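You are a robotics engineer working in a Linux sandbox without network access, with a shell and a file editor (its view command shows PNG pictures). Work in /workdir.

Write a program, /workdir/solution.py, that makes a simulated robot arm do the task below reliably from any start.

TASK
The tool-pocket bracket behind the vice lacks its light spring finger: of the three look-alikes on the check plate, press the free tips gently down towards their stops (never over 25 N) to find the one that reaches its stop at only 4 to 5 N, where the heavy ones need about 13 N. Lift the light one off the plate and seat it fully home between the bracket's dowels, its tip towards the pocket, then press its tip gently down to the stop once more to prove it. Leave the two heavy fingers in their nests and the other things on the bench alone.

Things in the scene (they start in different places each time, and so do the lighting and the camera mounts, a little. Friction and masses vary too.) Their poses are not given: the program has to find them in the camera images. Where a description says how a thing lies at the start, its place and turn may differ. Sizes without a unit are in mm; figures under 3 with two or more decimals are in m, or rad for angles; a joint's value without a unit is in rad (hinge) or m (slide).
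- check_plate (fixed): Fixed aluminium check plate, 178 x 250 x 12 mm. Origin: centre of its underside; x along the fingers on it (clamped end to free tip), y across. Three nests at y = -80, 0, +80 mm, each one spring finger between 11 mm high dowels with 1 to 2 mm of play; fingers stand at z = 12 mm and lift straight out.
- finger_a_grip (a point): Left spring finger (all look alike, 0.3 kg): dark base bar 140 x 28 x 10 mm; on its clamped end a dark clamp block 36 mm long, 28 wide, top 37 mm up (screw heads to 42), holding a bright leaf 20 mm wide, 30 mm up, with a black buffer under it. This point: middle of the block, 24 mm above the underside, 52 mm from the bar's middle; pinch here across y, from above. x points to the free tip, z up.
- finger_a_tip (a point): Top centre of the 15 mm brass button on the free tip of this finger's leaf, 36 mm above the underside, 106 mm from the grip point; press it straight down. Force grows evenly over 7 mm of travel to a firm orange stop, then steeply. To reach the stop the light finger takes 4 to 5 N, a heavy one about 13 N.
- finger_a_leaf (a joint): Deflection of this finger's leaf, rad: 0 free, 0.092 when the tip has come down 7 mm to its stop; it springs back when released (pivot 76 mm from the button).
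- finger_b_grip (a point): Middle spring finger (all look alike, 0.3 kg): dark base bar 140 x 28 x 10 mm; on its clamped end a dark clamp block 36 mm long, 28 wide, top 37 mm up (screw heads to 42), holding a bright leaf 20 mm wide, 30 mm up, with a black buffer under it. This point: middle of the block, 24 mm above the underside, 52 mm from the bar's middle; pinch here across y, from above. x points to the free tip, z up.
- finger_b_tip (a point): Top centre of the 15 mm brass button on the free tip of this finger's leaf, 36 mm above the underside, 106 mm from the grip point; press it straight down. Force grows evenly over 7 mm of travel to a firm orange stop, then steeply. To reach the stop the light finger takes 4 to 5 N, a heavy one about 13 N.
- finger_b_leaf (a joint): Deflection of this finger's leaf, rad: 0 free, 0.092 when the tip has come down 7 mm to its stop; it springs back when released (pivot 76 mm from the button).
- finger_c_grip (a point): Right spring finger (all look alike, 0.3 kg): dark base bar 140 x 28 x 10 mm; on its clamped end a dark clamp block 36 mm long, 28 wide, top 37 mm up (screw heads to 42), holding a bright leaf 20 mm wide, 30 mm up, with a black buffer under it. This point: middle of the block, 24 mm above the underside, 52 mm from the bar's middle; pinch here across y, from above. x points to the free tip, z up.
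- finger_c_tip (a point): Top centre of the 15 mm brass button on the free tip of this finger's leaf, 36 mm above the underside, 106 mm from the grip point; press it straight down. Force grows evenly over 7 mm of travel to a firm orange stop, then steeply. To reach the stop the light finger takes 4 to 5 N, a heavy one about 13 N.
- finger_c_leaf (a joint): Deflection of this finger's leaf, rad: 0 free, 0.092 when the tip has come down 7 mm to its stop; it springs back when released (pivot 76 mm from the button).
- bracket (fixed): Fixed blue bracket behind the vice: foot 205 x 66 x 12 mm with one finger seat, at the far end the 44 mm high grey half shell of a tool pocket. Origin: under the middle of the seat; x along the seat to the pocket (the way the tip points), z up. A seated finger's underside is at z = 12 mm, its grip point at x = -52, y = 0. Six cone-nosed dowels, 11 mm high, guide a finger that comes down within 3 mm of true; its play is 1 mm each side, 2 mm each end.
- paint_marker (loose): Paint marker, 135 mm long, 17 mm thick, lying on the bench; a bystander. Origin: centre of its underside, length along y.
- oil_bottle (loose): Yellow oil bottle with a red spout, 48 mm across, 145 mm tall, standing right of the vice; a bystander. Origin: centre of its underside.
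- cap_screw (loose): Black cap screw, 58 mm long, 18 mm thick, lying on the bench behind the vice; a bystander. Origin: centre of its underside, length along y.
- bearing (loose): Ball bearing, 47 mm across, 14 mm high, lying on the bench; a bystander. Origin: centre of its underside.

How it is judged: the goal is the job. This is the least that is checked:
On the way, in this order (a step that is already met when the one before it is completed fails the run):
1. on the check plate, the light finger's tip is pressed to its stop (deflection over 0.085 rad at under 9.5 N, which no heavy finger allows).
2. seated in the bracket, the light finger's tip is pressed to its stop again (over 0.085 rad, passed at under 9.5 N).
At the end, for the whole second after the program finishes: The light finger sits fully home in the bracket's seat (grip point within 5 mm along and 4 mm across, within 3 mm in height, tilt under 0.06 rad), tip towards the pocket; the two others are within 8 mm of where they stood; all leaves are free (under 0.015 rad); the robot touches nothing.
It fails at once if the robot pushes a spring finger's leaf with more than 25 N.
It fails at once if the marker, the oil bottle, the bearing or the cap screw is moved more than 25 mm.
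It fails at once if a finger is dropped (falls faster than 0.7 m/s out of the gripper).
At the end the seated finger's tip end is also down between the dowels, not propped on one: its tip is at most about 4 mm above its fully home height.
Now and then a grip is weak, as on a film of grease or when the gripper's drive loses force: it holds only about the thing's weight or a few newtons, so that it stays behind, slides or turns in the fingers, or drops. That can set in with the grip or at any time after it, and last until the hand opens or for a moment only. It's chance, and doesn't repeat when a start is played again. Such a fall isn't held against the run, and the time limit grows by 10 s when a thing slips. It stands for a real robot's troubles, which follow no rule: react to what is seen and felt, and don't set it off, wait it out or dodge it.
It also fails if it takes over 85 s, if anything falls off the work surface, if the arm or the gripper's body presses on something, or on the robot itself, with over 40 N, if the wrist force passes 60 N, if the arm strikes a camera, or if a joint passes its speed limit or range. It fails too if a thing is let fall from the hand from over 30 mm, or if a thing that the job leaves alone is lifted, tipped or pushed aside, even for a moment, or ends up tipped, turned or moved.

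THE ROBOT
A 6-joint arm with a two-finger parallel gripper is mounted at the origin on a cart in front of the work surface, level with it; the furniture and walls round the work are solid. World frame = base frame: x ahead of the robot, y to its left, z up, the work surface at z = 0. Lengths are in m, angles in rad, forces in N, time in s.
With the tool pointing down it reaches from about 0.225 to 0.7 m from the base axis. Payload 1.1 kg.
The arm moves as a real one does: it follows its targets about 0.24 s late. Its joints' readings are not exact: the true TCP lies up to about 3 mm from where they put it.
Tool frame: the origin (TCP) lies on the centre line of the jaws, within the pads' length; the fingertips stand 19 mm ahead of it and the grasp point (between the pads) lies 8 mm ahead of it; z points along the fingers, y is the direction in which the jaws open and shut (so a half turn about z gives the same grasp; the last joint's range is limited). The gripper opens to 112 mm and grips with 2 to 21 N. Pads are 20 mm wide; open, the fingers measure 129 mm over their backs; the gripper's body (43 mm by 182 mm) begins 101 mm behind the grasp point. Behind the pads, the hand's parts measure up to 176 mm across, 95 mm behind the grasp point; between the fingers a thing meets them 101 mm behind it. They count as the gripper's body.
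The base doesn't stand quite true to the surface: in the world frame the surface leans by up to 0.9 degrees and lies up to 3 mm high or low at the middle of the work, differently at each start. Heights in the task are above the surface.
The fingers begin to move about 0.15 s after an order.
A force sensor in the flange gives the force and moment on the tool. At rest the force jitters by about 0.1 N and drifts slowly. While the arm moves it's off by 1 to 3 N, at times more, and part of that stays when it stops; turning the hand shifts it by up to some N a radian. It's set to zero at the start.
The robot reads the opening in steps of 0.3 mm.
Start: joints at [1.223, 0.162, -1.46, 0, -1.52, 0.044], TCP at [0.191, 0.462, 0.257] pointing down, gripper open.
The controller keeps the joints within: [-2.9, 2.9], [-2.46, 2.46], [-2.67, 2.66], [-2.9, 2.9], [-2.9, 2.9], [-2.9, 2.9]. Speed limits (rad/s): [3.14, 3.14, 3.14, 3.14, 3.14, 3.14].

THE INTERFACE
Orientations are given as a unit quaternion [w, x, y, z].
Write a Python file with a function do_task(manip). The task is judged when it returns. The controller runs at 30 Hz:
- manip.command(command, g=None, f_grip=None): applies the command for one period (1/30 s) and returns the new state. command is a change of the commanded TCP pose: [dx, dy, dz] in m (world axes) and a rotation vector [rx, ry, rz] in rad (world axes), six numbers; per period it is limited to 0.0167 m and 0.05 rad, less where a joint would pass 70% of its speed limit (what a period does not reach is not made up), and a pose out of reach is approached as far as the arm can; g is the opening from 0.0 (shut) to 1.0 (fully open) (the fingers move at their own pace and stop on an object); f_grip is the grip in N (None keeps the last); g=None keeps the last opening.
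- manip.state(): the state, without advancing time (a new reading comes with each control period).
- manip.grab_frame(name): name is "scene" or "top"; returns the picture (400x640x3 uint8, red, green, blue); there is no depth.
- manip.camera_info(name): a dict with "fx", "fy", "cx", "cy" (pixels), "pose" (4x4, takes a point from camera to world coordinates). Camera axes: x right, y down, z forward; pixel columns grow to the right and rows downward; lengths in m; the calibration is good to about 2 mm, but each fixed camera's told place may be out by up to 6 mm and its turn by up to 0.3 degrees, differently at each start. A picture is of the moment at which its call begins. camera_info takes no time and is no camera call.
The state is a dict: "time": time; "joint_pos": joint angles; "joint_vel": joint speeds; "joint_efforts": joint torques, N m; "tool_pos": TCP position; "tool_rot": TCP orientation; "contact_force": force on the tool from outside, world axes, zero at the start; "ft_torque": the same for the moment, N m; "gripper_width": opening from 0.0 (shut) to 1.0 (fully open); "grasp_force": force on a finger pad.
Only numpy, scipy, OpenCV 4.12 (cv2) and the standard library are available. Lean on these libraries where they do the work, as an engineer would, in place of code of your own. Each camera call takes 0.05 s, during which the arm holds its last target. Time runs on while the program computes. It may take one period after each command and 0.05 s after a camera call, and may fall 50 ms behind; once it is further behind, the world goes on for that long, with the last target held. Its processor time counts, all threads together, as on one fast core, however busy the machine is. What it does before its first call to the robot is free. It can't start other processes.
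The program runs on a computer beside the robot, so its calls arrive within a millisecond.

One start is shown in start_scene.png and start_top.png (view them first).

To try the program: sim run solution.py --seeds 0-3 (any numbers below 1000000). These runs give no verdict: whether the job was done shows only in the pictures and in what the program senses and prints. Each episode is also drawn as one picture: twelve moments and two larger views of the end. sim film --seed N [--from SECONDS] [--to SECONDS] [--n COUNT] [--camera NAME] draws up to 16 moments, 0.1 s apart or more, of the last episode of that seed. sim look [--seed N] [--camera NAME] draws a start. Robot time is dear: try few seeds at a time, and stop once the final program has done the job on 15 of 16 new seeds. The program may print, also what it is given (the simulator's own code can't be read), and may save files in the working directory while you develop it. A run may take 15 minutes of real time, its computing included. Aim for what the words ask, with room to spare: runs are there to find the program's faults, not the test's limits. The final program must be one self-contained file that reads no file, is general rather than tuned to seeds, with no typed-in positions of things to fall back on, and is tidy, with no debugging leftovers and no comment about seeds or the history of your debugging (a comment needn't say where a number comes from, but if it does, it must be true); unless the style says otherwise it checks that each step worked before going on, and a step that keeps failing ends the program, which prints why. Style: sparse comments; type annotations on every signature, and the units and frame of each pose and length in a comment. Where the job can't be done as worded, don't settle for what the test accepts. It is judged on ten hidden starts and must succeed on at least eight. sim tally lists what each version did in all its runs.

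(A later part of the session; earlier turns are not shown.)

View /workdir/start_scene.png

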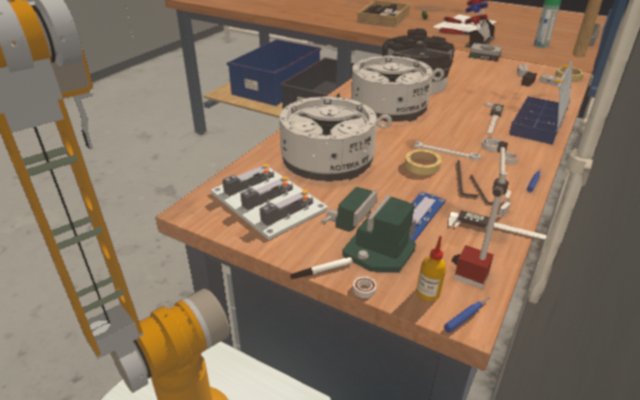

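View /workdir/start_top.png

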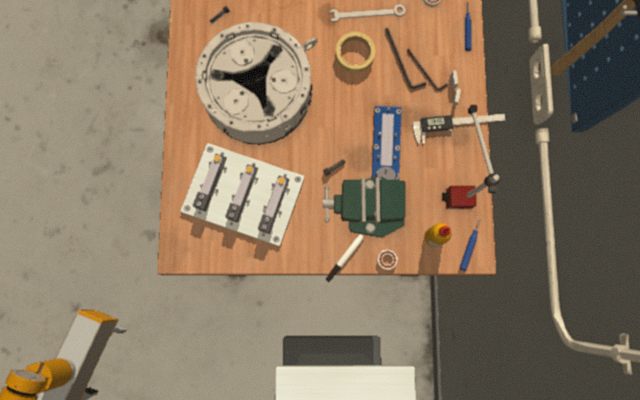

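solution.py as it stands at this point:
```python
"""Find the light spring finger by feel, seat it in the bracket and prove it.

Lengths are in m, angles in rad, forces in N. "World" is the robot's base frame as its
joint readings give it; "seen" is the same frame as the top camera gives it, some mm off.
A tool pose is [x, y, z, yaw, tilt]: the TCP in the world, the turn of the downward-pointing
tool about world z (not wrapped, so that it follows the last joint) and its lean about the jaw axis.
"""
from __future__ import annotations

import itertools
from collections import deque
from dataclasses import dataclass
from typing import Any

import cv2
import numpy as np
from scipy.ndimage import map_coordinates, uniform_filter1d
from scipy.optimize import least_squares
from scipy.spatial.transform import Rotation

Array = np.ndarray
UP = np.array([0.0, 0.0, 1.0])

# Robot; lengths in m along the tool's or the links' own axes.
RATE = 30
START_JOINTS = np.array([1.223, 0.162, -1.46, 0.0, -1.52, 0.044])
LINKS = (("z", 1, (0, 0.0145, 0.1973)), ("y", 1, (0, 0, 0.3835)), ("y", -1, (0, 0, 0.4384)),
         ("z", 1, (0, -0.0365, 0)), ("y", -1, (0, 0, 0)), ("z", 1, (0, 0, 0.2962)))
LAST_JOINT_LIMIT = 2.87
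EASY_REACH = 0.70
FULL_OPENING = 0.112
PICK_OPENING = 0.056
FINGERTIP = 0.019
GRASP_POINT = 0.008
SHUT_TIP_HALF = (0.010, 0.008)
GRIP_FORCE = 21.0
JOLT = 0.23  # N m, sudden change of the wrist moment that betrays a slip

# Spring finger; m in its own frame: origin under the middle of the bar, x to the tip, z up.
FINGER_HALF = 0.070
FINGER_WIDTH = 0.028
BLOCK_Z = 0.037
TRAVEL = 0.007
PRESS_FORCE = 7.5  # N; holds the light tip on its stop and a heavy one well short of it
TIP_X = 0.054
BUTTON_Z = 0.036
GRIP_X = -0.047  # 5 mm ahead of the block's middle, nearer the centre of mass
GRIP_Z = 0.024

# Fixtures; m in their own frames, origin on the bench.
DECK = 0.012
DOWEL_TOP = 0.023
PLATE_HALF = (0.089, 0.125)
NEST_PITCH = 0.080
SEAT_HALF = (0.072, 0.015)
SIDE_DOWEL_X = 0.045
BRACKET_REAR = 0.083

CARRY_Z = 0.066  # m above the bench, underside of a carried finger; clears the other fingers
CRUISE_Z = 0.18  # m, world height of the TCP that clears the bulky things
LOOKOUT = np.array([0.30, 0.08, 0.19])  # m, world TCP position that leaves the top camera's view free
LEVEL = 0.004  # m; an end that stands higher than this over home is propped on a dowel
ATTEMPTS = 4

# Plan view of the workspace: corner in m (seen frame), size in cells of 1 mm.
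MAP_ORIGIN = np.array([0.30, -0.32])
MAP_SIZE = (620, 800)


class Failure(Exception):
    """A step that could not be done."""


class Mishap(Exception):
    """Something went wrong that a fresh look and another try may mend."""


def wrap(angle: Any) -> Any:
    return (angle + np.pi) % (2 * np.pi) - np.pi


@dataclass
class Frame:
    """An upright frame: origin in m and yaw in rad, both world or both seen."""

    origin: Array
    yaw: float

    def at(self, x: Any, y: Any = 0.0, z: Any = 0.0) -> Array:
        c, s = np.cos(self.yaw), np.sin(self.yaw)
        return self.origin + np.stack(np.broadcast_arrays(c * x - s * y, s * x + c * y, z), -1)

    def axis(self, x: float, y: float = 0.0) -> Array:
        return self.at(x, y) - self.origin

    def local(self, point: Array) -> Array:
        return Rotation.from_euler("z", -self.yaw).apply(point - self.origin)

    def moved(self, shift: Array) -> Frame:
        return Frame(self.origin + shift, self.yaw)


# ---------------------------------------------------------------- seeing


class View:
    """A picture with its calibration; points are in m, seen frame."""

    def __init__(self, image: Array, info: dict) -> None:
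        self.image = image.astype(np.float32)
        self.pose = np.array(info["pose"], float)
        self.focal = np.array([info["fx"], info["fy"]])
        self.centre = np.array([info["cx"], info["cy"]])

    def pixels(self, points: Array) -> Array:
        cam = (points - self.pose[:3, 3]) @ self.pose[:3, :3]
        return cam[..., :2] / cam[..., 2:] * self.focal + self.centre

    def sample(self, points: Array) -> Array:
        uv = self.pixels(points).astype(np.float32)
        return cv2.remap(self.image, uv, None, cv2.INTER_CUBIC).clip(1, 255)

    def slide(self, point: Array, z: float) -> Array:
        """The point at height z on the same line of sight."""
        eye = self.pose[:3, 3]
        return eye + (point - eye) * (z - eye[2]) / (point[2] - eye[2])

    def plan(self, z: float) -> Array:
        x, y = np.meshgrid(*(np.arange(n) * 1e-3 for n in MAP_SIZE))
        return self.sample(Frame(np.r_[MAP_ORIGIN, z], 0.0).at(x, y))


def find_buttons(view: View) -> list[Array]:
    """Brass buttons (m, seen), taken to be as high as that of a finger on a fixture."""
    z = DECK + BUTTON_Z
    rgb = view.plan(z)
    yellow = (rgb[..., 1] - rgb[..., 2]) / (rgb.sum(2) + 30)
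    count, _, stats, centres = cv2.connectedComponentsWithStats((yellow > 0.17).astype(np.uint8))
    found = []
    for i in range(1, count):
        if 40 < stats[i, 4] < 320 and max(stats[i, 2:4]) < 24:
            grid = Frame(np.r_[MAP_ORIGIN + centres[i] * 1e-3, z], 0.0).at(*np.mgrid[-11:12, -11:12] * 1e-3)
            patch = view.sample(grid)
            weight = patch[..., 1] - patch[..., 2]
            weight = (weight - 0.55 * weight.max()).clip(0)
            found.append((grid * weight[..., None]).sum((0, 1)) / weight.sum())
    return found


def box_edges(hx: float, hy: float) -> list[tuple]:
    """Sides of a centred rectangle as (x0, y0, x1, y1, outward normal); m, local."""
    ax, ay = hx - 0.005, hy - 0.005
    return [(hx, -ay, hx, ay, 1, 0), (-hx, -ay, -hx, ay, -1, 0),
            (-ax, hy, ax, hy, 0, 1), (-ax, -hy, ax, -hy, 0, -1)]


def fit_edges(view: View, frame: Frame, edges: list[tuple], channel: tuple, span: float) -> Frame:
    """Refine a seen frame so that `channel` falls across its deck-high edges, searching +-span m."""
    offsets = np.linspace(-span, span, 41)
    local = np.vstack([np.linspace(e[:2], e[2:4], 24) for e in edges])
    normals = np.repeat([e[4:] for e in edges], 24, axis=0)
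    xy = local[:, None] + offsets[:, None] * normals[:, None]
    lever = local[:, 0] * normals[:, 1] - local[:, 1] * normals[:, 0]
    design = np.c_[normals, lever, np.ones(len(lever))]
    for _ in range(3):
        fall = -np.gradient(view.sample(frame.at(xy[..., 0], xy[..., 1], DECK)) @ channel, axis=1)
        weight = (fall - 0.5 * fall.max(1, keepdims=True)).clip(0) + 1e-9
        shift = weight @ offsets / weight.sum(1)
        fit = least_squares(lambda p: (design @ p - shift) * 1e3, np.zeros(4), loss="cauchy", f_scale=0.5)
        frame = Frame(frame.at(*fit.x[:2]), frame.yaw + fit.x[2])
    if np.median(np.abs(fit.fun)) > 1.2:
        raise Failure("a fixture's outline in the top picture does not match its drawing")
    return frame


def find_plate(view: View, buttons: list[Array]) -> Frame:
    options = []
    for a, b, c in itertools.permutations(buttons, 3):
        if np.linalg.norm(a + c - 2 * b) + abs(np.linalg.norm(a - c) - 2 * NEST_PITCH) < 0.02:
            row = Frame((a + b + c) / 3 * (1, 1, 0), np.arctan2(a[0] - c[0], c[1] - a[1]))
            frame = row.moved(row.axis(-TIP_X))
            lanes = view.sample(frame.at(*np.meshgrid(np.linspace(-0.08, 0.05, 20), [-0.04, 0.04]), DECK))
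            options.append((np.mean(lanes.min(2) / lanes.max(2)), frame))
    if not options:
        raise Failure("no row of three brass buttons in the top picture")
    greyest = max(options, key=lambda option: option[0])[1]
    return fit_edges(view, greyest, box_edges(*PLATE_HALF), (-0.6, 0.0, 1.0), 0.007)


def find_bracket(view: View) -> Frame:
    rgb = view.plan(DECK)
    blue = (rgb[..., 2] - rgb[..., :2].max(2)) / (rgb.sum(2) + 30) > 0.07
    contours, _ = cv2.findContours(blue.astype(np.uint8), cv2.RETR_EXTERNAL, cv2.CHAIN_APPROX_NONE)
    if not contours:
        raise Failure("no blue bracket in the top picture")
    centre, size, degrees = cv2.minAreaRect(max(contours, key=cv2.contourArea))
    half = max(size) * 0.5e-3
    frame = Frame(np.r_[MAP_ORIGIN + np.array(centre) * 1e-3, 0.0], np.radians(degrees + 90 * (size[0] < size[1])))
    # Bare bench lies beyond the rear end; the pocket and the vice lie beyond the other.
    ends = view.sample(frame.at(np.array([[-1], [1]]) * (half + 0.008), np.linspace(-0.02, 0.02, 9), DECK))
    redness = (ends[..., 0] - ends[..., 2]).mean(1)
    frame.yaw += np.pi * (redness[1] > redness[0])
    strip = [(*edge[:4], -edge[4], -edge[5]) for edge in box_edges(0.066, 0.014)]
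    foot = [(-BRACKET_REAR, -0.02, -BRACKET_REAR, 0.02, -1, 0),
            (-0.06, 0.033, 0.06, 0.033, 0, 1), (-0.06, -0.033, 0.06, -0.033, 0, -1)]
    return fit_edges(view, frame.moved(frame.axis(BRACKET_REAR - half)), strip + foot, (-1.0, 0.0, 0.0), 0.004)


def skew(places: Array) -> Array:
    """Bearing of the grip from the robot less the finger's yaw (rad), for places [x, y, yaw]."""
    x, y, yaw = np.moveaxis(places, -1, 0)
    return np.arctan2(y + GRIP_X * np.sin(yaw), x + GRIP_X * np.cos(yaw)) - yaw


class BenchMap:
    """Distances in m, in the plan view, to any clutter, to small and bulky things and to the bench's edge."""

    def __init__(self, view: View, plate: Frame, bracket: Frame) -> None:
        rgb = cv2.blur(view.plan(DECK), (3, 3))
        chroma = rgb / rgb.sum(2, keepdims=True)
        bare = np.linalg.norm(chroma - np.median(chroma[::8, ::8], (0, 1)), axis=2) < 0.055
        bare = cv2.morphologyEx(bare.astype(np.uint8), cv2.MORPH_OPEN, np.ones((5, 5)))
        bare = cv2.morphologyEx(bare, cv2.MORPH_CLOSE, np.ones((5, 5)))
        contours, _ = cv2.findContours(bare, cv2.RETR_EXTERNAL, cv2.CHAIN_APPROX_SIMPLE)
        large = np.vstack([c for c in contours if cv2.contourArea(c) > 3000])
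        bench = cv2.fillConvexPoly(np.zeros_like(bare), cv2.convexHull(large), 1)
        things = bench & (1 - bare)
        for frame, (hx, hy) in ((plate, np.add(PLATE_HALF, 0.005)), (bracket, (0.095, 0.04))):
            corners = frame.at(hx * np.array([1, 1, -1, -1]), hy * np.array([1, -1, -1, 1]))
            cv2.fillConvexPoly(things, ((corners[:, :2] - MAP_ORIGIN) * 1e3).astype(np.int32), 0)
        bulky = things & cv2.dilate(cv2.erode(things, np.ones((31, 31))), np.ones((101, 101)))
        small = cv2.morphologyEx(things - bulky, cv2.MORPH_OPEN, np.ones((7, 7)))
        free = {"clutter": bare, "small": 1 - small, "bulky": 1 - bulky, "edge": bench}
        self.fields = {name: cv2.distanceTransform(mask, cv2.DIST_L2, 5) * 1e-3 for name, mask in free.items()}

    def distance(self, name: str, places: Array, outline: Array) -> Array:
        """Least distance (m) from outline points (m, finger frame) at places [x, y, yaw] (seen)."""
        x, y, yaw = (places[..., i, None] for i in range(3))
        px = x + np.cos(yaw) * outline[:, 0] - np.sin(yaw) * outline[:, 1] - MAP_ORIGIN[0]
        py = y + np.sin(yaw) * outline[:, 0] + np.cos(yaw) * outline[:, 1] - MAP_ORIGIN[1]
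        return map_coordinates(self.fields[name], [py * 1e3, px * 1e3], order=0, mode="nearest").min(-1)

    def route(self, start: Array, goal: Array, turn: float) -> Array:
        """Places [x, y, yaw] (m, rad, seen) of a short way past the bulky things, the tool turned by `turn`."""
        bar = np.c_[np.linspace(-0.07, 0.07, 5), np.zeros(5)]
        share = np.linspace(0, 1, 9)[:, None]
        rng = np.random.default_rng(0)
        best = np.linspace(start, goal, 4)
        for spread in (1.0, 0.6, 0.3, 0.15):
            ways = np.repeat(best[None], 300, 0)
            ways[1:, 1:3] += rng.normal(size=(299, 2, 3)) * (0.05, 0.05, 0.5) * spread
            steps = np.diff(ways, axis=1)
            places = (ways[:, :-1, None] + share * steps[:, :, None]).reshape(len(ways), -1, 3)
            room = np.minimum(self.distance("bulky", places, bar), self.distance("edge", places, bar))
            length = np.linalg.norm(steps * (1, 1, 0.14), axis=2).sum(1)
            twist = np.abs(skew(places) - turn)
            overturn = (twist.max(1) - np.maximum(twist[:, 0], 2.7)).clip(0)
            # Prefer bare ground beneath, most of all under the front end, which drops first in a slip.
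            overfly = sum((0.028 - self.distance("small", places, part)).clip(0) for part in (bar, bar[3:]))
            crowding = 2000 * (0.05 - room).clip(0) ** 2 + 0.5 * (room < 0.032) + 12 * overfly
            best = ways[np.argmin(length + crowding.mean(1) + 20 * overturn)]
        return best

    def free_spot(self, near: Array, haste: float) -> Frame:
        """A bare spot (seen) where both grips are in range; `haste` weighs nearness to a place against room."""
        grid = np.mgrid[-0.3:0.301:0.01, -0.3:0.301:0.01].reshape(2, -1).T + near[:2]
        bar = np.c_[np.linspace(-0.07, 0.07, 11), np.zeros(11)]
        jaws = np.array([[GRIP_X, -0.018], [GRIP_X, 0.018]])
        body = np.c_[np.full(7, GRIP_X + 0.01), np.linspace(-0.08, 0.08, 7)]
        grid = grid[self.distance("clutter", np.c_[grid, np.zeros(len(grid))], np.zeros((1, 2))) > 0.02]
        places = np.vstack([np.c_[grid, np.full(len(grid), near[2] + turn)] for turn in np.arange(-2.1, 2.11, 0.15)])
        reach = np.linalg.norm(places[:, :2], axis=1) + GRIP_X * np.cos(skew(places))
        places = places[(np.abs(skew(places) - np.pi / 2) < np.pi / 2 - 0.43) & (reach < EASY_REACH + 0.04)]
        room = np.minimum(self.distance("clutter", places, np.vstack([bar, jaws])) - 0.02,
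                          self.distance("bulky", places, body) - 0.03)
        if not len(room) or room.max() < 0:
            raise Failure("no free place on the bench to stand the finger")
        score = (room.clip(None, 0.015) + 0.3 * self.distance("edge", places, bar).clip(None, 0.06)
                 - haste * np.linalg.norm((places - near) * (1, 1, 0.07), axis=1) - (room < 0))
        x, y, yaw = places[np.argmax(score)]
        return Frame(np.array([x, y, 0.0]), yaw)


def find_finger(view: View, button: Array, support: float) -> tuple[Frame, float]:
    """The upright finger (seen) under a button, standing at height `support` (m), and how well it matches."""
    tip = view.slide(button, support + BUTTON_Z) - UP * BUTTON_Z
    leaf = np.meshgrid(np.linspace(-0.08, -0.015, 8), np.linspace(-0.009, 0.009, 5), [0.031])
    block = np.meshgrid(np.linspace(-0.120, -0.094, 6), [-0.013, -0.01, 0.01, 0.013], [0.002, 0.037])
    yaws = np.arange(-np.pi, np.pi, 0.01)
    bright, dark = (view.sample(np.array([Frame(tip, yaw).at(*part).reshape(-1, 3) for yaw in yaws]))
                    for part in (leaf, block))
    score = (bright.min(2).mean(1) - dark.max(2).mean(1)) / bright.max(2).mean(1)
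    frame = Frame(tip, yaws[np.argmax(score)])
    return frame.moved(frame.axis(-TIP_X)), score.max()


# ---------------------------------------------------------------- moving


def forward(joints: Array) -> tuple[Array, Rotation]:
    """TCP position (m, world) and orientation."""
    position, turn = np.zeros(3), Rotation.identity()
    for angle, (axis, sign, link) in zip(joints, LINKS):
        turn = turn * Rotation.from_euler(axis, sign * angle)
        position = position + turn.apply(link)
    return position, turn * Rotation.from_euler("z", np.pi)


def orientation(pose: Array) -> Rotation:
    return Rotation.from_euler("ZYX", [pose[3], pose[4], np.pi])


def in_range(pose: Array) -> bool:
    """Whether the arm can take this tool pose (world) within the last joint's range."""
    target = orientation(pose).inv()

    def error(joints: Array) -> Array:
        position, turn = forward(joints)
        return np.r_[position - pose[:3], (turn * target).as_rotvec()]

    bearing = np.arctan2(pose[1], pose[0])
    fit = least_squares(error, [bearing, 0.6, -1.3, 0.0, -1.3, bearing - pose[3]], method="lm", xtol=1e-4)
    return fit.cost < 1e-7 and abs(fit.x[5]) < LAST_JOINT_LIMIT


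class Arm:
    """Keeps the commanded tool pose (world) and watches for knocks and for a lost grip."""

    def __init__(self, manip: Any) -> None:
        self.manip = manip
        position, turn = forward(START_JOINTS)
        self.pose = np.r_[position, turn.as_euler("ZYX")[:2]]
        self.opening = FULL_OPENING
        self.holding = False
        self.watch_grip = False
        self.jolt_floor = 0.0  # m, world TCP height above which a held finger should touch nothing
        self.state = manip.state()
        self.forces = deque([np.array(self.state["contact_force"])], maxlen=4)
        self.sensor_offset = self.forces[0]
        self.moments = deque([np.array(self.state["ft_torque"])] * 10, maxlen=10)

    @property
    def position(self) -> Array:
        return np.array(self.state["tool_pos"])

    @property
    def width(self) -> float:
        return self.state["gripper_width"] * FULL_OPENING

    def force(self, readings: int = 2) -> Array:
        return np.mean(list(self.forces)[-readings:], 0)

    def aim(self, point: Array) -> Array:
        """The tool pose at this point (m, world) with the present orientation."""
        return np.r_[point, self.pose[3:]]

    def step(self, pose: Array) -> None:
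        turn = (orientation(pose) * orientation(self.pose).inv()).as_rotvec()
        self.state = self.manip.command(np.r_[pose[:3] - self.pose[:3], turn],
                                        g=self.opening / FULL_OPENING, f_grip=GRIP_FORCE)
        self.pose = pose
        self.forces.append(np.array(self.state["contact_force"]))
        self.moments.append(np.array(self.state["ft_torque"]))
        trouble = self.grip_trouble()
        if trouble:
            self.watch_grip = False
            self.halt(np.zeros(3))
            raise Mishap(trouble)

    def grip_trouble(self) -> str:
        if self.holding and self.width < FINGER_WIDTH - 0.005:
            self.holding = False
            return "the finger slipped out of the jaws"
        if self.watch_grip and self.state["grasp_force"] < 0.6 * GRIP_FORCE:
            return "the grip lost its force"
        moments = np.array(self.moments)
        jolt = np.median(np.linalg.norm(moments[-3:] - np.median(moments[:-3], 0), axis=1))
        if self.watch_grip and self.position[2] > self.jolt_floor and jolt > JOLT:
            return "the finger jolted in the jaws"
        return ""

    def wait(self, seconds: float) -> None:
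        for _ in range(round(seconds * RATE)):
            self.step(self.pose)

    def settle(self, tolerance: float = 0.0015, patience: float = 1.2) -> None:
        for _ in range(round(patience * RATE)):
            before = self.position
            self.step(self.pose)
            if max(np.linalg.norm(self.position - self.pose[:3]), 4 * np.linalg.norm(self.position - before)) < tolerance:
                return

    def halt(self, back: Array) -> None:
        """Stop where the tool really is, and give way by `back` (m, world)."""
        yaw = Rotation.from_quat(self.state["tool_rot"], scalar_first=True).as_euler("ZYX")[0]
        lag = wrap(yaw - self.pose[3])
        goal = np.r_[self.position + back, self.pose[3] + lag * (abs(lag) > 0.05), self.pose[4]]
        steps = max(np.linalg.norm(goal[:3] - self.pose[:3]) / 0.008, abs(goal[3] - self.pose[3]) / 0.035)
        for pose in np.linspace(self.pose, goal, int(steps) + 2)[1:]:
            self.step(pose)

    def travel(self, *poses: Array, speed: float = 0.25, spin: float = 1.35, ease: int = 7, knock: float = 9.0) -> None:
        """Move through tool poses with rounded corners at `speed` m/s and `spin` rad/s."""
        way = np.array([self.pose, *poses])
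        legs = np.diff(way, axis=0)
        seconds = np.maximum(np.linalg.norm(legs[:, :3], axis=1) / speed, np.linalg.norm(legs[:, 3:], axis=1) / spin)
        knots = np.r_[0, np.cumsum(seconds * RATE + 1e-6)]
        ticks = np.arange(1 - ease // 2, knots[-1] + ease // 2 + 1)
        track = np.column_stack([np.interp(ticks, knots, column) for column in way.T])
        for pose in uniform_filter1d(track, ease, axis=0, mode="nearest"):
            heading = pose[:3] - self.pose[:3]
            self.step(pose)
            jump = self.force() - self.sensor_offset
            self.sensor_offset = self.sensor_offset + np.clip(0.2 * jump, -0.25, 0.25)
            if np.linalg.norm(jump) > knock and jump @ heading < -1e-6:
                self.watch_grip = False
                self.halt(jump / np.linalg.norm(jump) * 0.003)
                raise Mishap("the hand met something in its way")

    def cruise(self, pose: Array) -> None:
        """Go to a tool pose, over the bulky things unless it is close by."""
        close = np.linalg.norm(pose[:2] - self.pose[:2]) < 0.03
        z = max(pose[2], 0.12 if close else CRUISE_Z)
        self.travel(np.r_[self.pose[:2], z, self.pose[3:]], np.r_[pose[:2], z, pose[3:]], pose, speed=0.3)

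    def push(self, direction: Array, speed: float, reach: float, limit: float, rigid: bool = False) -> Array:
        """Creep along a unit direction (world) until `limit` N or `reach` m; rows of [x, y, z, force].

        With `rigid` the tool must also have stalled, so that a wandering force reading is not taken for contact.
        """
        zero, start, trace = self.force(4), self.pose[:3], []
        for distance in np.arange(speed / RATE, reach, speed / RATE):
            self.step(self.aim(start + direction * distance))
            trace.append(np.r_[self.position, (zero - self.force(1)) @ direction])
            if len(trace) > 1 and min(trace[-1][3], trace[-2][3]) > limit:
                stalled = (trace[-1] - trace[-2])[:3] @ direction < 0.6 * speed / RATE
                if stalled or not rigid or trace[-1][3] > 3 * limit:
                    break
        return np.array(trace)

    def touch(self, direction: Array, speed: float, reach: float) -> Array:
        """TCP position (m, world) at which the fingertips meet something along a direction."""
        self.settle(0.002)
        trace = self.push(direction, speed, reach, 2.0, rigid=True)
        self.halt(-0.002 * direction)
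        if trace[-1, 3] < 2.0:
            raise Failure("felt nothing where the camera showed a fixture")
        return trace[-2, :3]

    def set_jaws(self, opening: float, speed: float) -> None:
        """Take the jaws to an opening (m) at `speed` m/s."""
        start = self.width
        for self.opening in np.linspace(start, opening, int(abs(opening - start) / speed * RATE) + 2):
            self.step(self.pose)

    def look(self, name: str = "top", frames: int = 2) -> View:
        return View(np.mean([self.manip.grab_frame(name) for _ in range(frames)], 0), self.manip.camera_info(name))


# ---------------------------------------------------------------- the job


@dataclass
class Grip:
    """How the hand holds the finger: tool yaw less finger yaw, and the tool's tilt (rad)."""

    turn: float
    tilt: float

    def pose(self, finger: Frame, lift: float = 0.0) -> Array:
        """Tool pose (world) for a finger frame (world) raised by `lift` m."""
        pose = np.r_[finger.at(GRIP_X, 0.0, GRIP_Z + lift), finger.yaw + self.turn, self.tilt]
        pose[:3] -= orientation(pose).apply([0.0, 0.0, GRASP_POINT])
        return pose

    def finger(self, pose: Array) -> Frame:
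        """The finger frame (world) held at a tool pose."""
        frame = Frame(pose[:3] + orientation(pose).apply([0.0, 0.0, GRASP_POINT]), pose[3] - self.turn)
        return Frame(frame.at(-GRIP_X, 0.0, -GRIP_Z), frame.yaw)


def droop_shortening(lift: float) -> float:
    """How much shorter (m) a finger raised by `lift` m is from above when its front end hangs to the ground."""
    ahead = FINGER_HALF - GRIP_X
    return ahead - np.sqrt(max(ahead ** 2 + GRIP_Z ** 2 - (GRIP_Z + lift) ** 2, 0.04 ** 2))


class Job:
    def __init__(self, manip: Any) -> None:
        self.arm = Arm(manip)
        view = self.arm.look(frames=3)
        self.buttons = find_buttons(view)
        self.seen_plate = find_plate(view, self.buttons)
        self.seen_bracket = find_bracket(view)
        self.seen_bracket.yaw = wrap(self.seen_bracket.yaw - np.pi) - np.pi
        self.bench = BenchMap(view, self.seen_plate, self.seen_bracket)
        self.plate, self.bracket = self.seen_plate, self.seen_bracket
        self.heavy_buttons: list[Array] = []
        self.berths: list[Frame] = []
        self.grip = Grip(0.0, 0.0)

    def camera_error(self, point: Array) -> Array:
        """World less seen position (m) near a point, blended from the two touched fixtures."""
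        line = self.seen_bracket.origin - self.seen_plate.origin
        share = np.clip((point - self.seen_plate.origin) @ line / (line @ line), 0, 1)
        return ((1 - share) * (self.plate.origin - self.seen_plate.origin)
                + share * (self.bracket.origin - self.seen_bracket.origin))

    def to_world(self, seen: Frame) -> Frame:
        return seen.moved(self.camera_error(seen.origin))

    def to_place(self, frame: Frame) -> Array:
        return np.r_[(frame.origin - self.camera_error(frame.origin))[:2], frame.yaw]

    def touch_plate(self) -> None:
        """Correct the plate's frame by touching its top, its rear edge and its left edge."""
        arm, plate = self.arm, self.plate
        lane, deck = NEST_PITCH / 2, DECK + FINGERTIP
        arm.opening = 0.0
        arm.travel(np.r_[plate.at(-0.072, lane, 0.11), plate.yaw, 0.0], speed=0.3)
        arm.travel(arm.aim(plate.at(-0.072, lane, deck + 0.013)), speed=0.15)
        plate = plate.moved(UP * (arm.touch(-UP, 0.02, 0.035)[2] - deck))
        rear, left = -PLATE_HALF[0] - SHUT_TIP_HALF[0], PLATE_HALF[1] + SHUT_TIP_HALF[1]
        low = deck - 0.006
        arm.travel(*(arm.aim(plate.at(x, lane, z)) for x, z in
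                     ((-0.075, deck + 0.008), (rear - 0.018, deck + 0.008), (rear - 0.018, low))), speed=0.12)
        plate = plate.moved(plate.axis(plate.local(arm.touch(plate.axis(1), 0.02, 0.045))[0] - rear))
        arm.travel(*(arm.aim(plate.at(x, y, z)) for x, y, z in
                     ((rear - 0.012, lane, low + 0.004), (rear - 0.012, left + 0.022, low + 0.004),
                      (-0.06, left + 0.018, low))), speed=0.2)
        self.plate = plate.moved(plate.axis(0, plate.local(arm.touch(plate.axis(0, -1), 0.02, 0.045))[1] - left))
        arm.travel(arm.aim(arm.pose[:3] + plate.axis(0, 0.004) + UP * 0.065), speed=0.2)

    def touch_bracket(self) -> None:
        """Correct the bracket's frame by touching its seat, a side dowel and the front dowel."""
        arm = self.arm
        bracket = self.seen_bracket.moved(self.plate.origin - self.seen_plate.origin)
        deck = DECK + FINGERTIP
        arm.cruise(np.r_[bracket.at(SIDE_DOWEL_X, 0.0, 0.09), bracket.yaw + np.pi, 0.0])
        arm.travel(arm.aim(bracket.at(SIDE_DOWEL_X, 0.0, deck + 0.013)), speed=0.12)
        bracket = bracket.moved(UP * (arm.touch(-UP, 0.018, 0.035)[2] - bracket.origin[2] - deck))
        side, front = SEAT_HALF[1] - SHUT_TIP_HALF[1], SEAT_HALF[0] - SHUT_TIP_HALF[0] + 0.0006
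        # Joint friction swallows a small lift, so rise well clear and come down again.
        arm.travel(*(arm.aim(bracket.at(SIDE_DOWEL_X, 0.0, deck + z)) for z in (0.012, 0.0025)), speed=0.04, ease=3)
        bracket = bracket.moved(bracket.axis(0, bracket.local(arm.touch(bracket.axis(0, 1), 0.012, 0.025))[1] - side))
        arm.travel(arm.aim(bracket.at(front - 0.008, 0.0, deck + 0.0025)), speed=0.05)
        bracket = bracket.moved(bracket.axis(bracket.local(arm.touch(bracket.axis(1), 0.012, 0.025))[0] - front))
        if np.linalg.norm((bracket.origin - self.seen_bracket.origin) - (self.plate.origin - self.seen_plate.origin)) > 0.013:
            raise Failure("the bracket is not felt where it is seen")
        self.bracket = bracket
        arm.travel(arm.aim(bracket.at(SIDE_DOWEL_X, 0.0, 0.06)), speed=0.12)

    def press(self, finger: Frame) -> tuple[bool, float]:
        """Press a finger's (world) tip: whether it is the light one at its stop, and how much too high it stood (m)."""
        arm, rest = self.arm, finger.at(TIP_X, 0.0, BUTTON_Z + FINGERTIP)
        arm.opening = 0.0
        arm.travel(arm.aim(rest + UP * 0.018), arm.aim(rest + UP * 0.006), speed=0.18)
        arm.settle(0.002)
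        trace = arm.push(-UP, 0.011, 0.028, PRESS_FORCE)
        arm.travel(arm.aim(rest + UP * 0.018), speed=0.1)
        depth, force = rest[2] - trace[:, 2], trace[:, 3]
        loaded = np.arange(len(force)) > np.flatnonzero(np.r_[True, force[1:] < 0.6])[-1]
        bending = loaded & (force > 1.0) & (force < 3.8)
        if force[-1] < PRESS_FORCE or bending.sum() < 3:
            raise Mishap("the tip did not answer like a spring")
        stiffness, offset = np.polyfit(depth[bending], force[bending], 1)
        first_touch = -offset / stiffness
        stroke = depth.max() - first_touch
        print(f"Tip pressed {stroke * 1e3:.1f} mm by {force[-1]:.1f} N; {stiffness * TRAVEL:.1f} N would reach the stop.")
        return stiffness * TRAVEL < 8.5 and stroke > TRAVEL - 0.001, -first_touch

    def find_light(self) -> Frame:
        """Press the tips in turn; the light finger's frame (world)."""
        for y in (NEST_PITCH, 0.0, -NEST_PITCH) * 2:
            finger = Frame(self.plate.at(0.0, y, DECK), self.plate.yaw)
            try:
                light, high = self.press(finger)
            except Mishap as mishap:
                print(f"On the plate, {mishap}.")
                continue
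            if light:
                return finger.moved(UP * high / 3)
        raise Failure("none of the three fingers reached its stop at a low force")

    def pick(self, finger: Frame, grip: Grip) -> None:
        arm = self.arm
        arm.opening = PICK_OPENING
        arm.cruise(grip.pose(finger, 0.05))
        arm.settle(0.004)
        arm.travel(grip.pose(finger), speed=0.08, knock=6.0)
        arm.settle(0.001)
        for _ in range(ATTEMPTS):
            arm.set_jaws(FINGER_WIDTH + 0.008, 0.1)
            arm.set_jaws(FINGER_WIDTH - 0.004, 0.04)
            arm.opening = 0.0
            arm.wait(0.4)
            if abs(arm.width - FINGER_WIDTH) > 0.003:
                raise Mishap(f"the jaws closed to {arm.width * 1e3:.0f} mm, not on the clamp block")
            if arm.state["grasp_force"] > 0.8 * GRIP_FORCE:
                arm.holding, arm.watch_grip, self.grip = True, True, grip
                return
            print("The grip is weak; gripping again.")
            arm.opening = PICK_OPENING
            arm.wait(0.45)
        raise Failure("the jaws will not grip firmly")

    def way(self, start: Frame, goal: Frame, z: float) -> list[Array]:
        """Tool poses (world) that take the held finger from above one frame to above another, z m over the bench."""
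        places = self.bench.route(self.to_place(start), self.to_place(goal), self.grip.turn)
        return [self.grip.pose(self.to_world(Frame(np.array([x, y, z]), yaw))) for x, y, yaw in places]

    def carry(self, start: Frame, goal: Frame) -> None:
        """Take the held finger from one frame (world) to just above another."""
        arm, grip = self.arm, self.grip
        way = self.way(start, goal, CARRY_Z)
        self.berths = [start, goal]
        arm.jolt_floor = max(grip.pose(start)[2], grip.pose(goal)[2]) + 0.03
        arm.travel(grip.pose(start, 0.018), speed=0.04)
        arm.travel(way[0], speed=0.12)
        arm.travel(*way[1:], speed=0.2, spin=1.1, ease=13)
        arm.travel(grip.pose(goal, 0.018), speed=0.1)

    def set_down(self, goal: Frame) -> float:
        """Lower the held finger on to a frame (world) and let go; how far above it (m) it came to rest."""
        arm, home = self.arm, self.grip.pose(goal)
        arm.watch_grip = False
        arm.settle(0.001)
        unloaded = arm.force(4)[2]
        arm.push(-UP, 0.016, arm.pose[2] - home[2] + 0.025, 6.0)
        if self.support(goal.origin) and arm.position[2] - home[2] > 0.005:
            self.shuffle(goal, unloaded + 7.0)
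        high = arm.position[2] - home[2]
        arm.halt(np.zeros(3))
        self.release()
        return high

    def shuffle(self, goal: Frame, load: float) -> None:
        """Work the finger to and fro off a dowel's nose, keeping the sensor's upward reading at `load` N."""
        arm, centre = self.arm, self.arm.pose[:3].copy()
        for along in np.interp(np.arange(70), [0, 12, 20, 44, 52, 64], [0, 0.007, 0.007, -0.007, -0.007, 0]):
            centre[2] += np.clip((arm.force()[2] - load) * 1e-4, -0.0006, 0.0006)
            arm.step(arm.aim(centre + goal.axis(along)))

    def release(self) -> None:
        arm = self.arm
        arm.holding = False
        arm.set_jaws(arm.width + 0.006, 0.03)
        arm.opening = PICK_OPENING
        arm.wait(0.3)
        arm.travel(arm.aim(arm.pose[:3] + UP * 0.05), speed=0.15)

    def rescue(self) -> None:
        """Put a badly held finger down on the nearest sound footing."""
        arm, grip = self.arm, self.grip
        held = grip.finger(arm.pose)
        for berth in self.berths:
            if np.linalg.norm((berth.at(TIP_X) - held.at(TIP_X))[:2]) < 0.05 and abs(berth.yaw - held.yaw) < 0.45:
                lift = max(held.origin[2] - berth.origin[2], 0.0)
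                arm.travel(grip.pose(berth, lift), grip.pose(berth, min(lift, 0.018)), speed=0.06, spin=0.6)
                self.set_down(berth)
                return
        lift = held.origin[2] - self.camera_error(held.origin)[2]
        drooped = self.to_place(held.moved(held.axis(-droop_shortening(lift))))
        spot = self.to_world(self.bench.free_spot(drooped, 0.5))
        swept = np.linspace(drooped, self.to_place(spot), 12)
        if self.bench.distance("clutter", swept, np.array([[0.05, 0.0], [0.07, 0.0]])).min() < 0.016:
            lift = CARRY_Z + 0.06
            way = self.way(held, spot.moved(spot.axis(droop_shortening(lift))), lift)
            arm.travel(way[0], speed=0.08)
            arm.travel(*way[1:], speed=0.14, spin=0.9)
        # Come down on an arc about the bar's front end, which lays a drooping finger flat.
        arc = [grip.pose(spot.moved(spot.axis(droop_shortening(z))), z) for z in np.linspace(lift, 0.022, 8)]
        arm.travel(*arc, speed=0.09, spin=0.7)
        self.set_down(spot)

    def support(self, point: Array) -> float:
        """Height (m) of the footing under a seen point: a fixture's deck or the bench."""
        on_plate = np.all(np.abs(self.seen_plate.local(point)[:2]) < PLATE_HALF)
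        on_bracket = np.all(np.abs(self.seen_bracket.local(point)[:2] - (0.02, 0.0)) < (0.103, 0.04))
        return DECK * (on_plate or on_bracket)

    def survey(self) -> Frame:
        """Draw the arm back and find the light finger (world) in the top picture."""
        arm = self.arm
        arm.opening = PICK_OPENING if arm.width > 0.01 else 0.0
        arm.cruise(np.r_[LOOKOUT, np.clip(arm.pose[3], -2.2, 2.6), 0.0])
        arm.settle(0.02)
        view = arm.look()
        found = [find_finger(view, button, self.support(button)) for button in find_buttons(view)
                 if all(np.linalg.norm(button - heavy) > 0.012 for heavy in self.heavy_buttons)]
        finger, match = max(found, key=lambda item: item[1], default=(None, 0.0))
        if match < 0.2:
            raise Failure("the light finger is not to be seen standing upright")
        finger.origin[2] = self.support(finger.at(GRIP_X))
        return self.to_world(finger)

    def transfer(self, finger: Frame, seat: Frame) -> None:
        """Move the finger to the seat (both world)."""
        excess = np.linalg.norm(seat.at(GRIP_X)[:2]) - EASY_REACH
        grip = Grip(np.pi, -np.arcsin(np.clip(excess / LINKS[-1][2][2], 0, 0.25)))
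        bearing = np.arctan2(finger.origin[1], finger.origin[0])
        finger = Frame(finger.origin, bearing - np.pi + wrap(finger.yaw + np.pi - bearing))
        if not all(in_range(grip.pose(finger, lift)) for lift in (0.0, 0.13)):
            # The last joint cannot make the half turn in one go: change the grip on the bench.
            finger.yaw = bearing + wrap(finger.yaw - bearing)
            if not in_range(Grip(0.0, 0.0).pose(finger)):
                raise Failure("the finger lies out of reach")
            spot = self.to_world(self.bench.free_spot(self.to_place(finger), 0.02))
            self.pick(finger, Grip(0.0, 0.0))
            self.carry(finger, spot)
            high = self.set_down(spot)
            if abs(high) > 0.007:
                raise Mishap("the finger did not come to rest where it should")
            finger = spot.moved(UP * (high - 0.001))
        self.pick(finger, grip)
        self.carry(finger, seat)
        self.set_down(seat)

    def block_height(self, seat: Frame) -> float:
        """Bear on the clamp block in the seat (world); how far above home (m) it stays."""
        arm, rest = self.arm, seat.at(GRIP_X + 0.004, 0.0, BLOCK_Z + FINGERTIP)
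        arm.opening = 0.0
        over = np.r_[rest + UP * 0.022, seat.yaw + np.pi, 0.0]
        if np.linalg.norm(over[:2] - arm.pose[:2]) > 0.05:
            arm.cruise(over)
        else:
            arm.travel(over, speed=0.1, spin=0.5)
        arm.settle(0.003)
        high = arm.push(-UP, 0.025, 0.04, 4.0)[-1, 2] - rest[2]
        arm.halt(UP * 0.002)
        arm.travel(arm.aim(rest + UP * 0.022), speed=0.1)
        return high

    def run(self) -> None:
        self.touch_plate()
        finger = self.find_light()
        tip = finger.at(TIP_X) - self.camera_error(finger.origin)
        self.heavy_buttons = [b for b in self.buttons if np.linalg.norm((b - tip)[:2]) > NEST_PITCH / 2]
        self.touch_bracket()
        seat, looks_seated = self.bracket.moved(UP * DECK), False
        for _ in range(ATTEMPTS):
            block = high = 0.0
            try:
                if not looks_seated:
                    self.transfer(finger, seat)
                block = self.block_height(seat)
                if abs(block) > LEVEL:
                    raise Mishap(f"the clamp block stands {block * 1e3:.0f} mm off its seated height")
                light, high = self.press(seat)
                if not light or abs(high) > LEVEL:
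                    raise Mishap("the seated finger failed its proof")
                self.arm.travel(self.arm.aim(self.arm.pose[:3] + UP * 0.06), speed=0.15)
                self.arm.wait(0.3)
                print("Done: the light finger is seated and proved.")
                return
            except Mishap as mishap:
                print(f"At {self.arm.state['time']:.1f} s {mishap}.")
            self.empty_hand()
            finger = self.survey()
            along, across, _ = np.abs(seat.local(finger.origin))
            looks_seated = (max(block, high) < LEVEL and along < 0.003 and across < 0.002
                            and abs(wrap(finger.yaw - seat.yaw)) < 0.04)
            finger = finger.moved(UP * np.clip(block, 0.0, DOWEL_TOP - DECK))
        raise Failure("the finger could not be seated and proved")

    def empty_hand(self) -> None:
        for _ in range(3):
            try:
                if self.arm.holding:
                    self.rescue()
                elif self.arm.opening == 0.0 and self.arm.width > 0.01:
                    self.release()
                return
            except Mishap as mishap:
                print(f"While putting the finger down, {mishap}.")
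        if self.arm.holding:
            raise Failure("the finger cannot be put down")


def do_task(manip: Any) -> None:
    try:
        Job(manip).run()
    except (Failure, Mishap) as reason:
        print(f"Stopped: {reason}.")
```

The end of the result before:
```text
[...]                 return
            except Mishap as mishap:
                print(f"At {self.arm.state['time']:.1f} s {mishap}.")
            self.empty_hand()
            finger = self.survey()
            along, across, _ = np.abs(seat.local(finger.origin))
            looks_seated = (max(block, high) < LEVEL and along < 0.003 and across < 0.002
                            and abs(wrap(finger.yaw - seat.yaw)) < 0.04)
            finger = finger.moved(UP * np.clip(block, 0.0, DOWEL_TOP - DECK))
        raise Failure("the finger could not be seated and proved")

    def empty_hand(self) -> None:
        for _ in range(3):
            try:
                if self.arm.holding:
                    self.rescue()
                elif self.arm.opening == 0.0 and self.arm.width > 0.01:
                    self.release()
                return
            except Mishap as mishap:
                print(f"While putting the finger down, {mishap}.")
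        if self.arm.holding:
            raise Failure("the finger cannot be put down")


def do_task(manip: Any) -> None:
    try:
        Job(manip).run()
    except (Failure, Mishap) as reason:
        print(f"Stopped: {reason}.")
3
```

```bash
cd /workdir; python3 - <<'E'
s=open('solution.py').read()
def rep(a,b):
    global s
    assert s.count(a)==1,a
    s=s.replace(a,b)
rep("self.width < FINGER_WIDTH - 0.005","self.width < FINGER_WIDTH / 2")
rep('''        for self.opening in np.linspace(start, opening, int(abs(opening - start) / speed * RATE) + 2):
''','''        for width in np.linspace(start, opening, int(abs(opening - start) / speed * RATE) + 2):
            self.opening = width
''')
rep('''    def look(self, name: str = "top", frames: int = 2) -> View:
        return View(np.mean([self.manip.grab_frame(name) for _ in range(frames)], 0), self.manip.camera_info(name))''',
'''    def look(self) -> View:
        return View(np.mean([self.manip.grab_frame("top") for _ in range(3)], 0), self.manip.camera_info("top"))''')
rep("look(frames=3)","look()")
rep('''            if max(np.linalg.norm(self.position - self.pose[:3]), 4 * np.linalg.norm(self.position - before)) < tolerance:
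''','''            error, creep = np.linalg.norm([self.pose[:3], before] - self.position, axis=1)
            if error < tolerance and creep < tolerance / 4:
''')
rep('''    def settle(self, tolerance: float = 0.0015, patience: float = 1.2) -> None:
        for _ in range(round(patience * RATE)):''','''    def settle(self, tolerance: float) -> None:
        """Wait, briefly, for the tool to come to rest within `tolerance` m of its target."""
        for _ in range(round(1.2 * RATE)):''')
rep('''        arm.cruise(np.r_[bracket.at(SIDE_DOWEL_X, 0.0, 0.09), bracket.yaw + np.pi, 0.0])
        arm.travel(arm.aim(bracket.at(SIDE_DOWEL_X, 0.0, deck + 0.013)), speed=0.12)
''','''        arm.cruise(np.r_[bracket.at(0.022, 0.0, 0.09), bracket.yaw + np.pi, 0.0])
        arm.travel(arm.aim(bracket.at(0.022, 0.0, deck + 0.013)), speed=0.12)
''')
rep('''        arm.travel(*(arm.aim(bracket.at(SIDE_DOWEL_X, 0.0, deck + z)) for z in (0.012, 0.0025)), speed=0.04, ease=3)
''','''        arm.travel(*(arm.aim(bracket.at(x, 0.0, deck + z)) for x, z in
                     ((0.026, 0.013), (SIDE_DOWEL_X, 0.013), (SIDE_DOWEL_X, 0.0025))), speed=0.055, ease=5)
''')
rep('''        if np.linalg.norm((bracket.origin - self.seen_bracket.origin) - (self.plate.origin - self.seen_plate.origin)) > 0.013:
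''','''        if np.linalg.norm(bracket.origin - expected.origin) > 0.015:
''')
rep("        bracket = self.seen_bracket.moved(self.plate","        bracket = expected = self.seen_bracket.moved(self.plate")
rep('''        print(f"Tip pressed {stroke * 1e3:.1f} mm by {force[-1]:.1f} N; {stiffness * TRAVEL:.1f} N would reach the stop.")
        return stiffness * TRAVEL < 8.5 and stroke > TRAVEL - 0.001, -first_touch
''','''        print(f"Tip pressed {stroke * 1e3:.1f} mm by {force[-1]:.1f} N; about {stiffness * TRAVEL:.1f} N to its stop.")
        return stiffness * TRAVEL < 8.5 and stroke > TRAVEL - 0.001, -first_touch - FIT_BIAS
''')
rep("TRAVEL = 0.007\n","TRAVEL = 0.007\nFIT_BIAS = 0.001  # a line through a press's forces puts the free tip about this much too high\n")
rep("UP * high / 3","UP * high / 2")
rep("ATTEMPTS = 4\n","ATTEMPTS = 4\n")
open('solution.py','w').write(s)
E
awk 'length>120' solution.py; sim run solution.py --seeds 200-207
```

```text
seed 200: ran (62.71 s, 0.19 s of it while the program computed)
  peaks (forces smoothed over 0.04 s; joint_speed as a share of its limit): {'wrist_N': 9.36, 'joint_speed': 0.49}
  printed:
    Tip pressed 4.1 mm by 7.8 N; about 12.7 N to its stop.
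    Tip pressed 4.7 mm by 8.3 N; about 11.5 N to its stop.
    Tip pressed 8.0 mm by 8.2 N; about 4.4 N to its stop.
    Tip pressed 7.4 mm by 8.3 N; about 5.8 N to its stop.
    Done: the light finger is seated and proved.
seed 201: ran (48.41 s, 0.16 s of it while the program computed)
  peaks (forces smoothed over 0.04 s; joint_speed as a share of its limit): {'wrist_N': 9.57, 'joint_speed': 0.37}
  printed:
    Tip pressed 4.3 mm by 7.6 N; about 12.1 N to its stop.
    Tip pressed 8.2 mm by 8.5 N; about 4.9 N to its stop.
    Tip pressed 8.3 mm by 8.2 N; about 4.5 N to its stop.
    Done: the light finger is seated and proved.
seed 202: ran (65.33 s, 0.17 s of it while the program computed)
  peaks (forces smoothed over 0.04 s; joint_speed as a share of its limit): {'wrist_N': 10.05, 'joint_speed': 0.48}
  printed:
    Tip pressed 4.7 mm by 8.2 N; about 11.5 N to its stop.
    Tip pressed 4.2 mm by 8.1 N; about 13.8 N to its stop.
    Tip pressed 7.8 mm by 8.3 N; about 4.9 N to its stop.
    The grip is weak; gripping again.
    Tip pressed 8.1 mm by 8.0 N; about 5.2 N to its stop.
    Done: the light finger is seated and proved.
seed 203: ran (51.55 s, 0.3 s of it while the program computed)
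  peaks (forces smoothed over 0.04 s; joint_speed as a share of its limit): {'wrist_N': 9.43, 'joint_speed': 0.39}
  printed:
    Tip pressed 4.1 mm by 7.7 N; about 13.2 N to its stop.
    Tip pressed 4.8 mm by 8.2 N; about 10.9 N to its stop.
    Tip pressed 8.2 mm by 7.9 N; about 4.2 N to its stop.
    Tip pressed 8.1 mm by 8.3 N; about 4.5 N to its stop.
    Done: the light finger is seated and proved.
seed 204: ran (45.19 s, 0.14 s of it while the program computed)
  peaks (forces smoothed over 0.04 s; joint_speed as a share of its limit): {'wrist_N': 10.09, 'joint_speed': 0.37}
  printed:
    Tip pressed 7.9 mm by 8.0 N; about 4.9 N to its stop.
    Tip pressed 8.1 mm by 8.6 N; about 5.2 N to its stop.
    Done: the light finger is seated and proved.
seed 205: ran (45.95 s, 0.17 s of it while the program computed)
  peaks (forces smoothed over 0.04 s; joint_speed as a share of its limit): {'wrist_N': 9.6, 'joint_speed': 0.5}
  printed:
    Tip pressed 7.7 mm by 8.2 N; about 5.6 N to its stop.
    Tip pressed 7.7 mm by 8.2 N; about 5.2 N to its stop.
    Done: the light finger is seated and proved.
seed 206: ran (50.83 s, 0.15 s of it while the program computed)
  peaks (forces smoothed over 0.04 s; joint_speed as a share of its limit): {'wrist_N': 9.6, 'joint_speed': 0.39}
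  printed:
    Tip pressed 4.4 mm by 7.8 N; about 12.5 N to its stop.
    Tip pressed 4.3 mm by 7.8 N; about 13.3 N to its stop.
    Tip pressed 8.1 mm by 8.2 N; about 4.8 N to its stop.
    Tip pressed 7.8 mm by 8.2 N; about 5.2 N to its stop.
    Done: the light finger is seated and proved.
seed 207: ran (48.27 s, 0.22 s of it while the program computed)
  peaks (forces smoothed over 0.04 s; joint_speed as a share of its limit): {'wrist_N': 10.24, 'joint_speed': 0.38}
  printed:
    Tip pressed 4.2 mm by 7.8 N; about 13.1 N to its stop.
    Tip pressed 9.0 mm by 8.2 N; about 4.2 N to its stop.
    Tip pressed 7.9 mm by 8.0 N; about 5.2 N to its stop.
    Done: the light finger is seated and proved.
seed 200 drawn, picture: /workdir/pics/film_42_200.png
seed 201 drawn, picture: /workdir/pics/film_42_201.png
seed 202 drawn, picture: /workdir/pics/film_42_202.png
seed 203 drawn, picture: /workdir/pics/film_42_203.png
seed 204 drawn, picture: /workdir/pics/film_42_204.png
seed 205 drawn, picture: /workdir/pics/film_42_205.png
seed 206 drawn, picture: /workdir/pics/film_42_206.png
seed 207 drawn, picture: /workdir/pics/film_42_207.png
8 run
```

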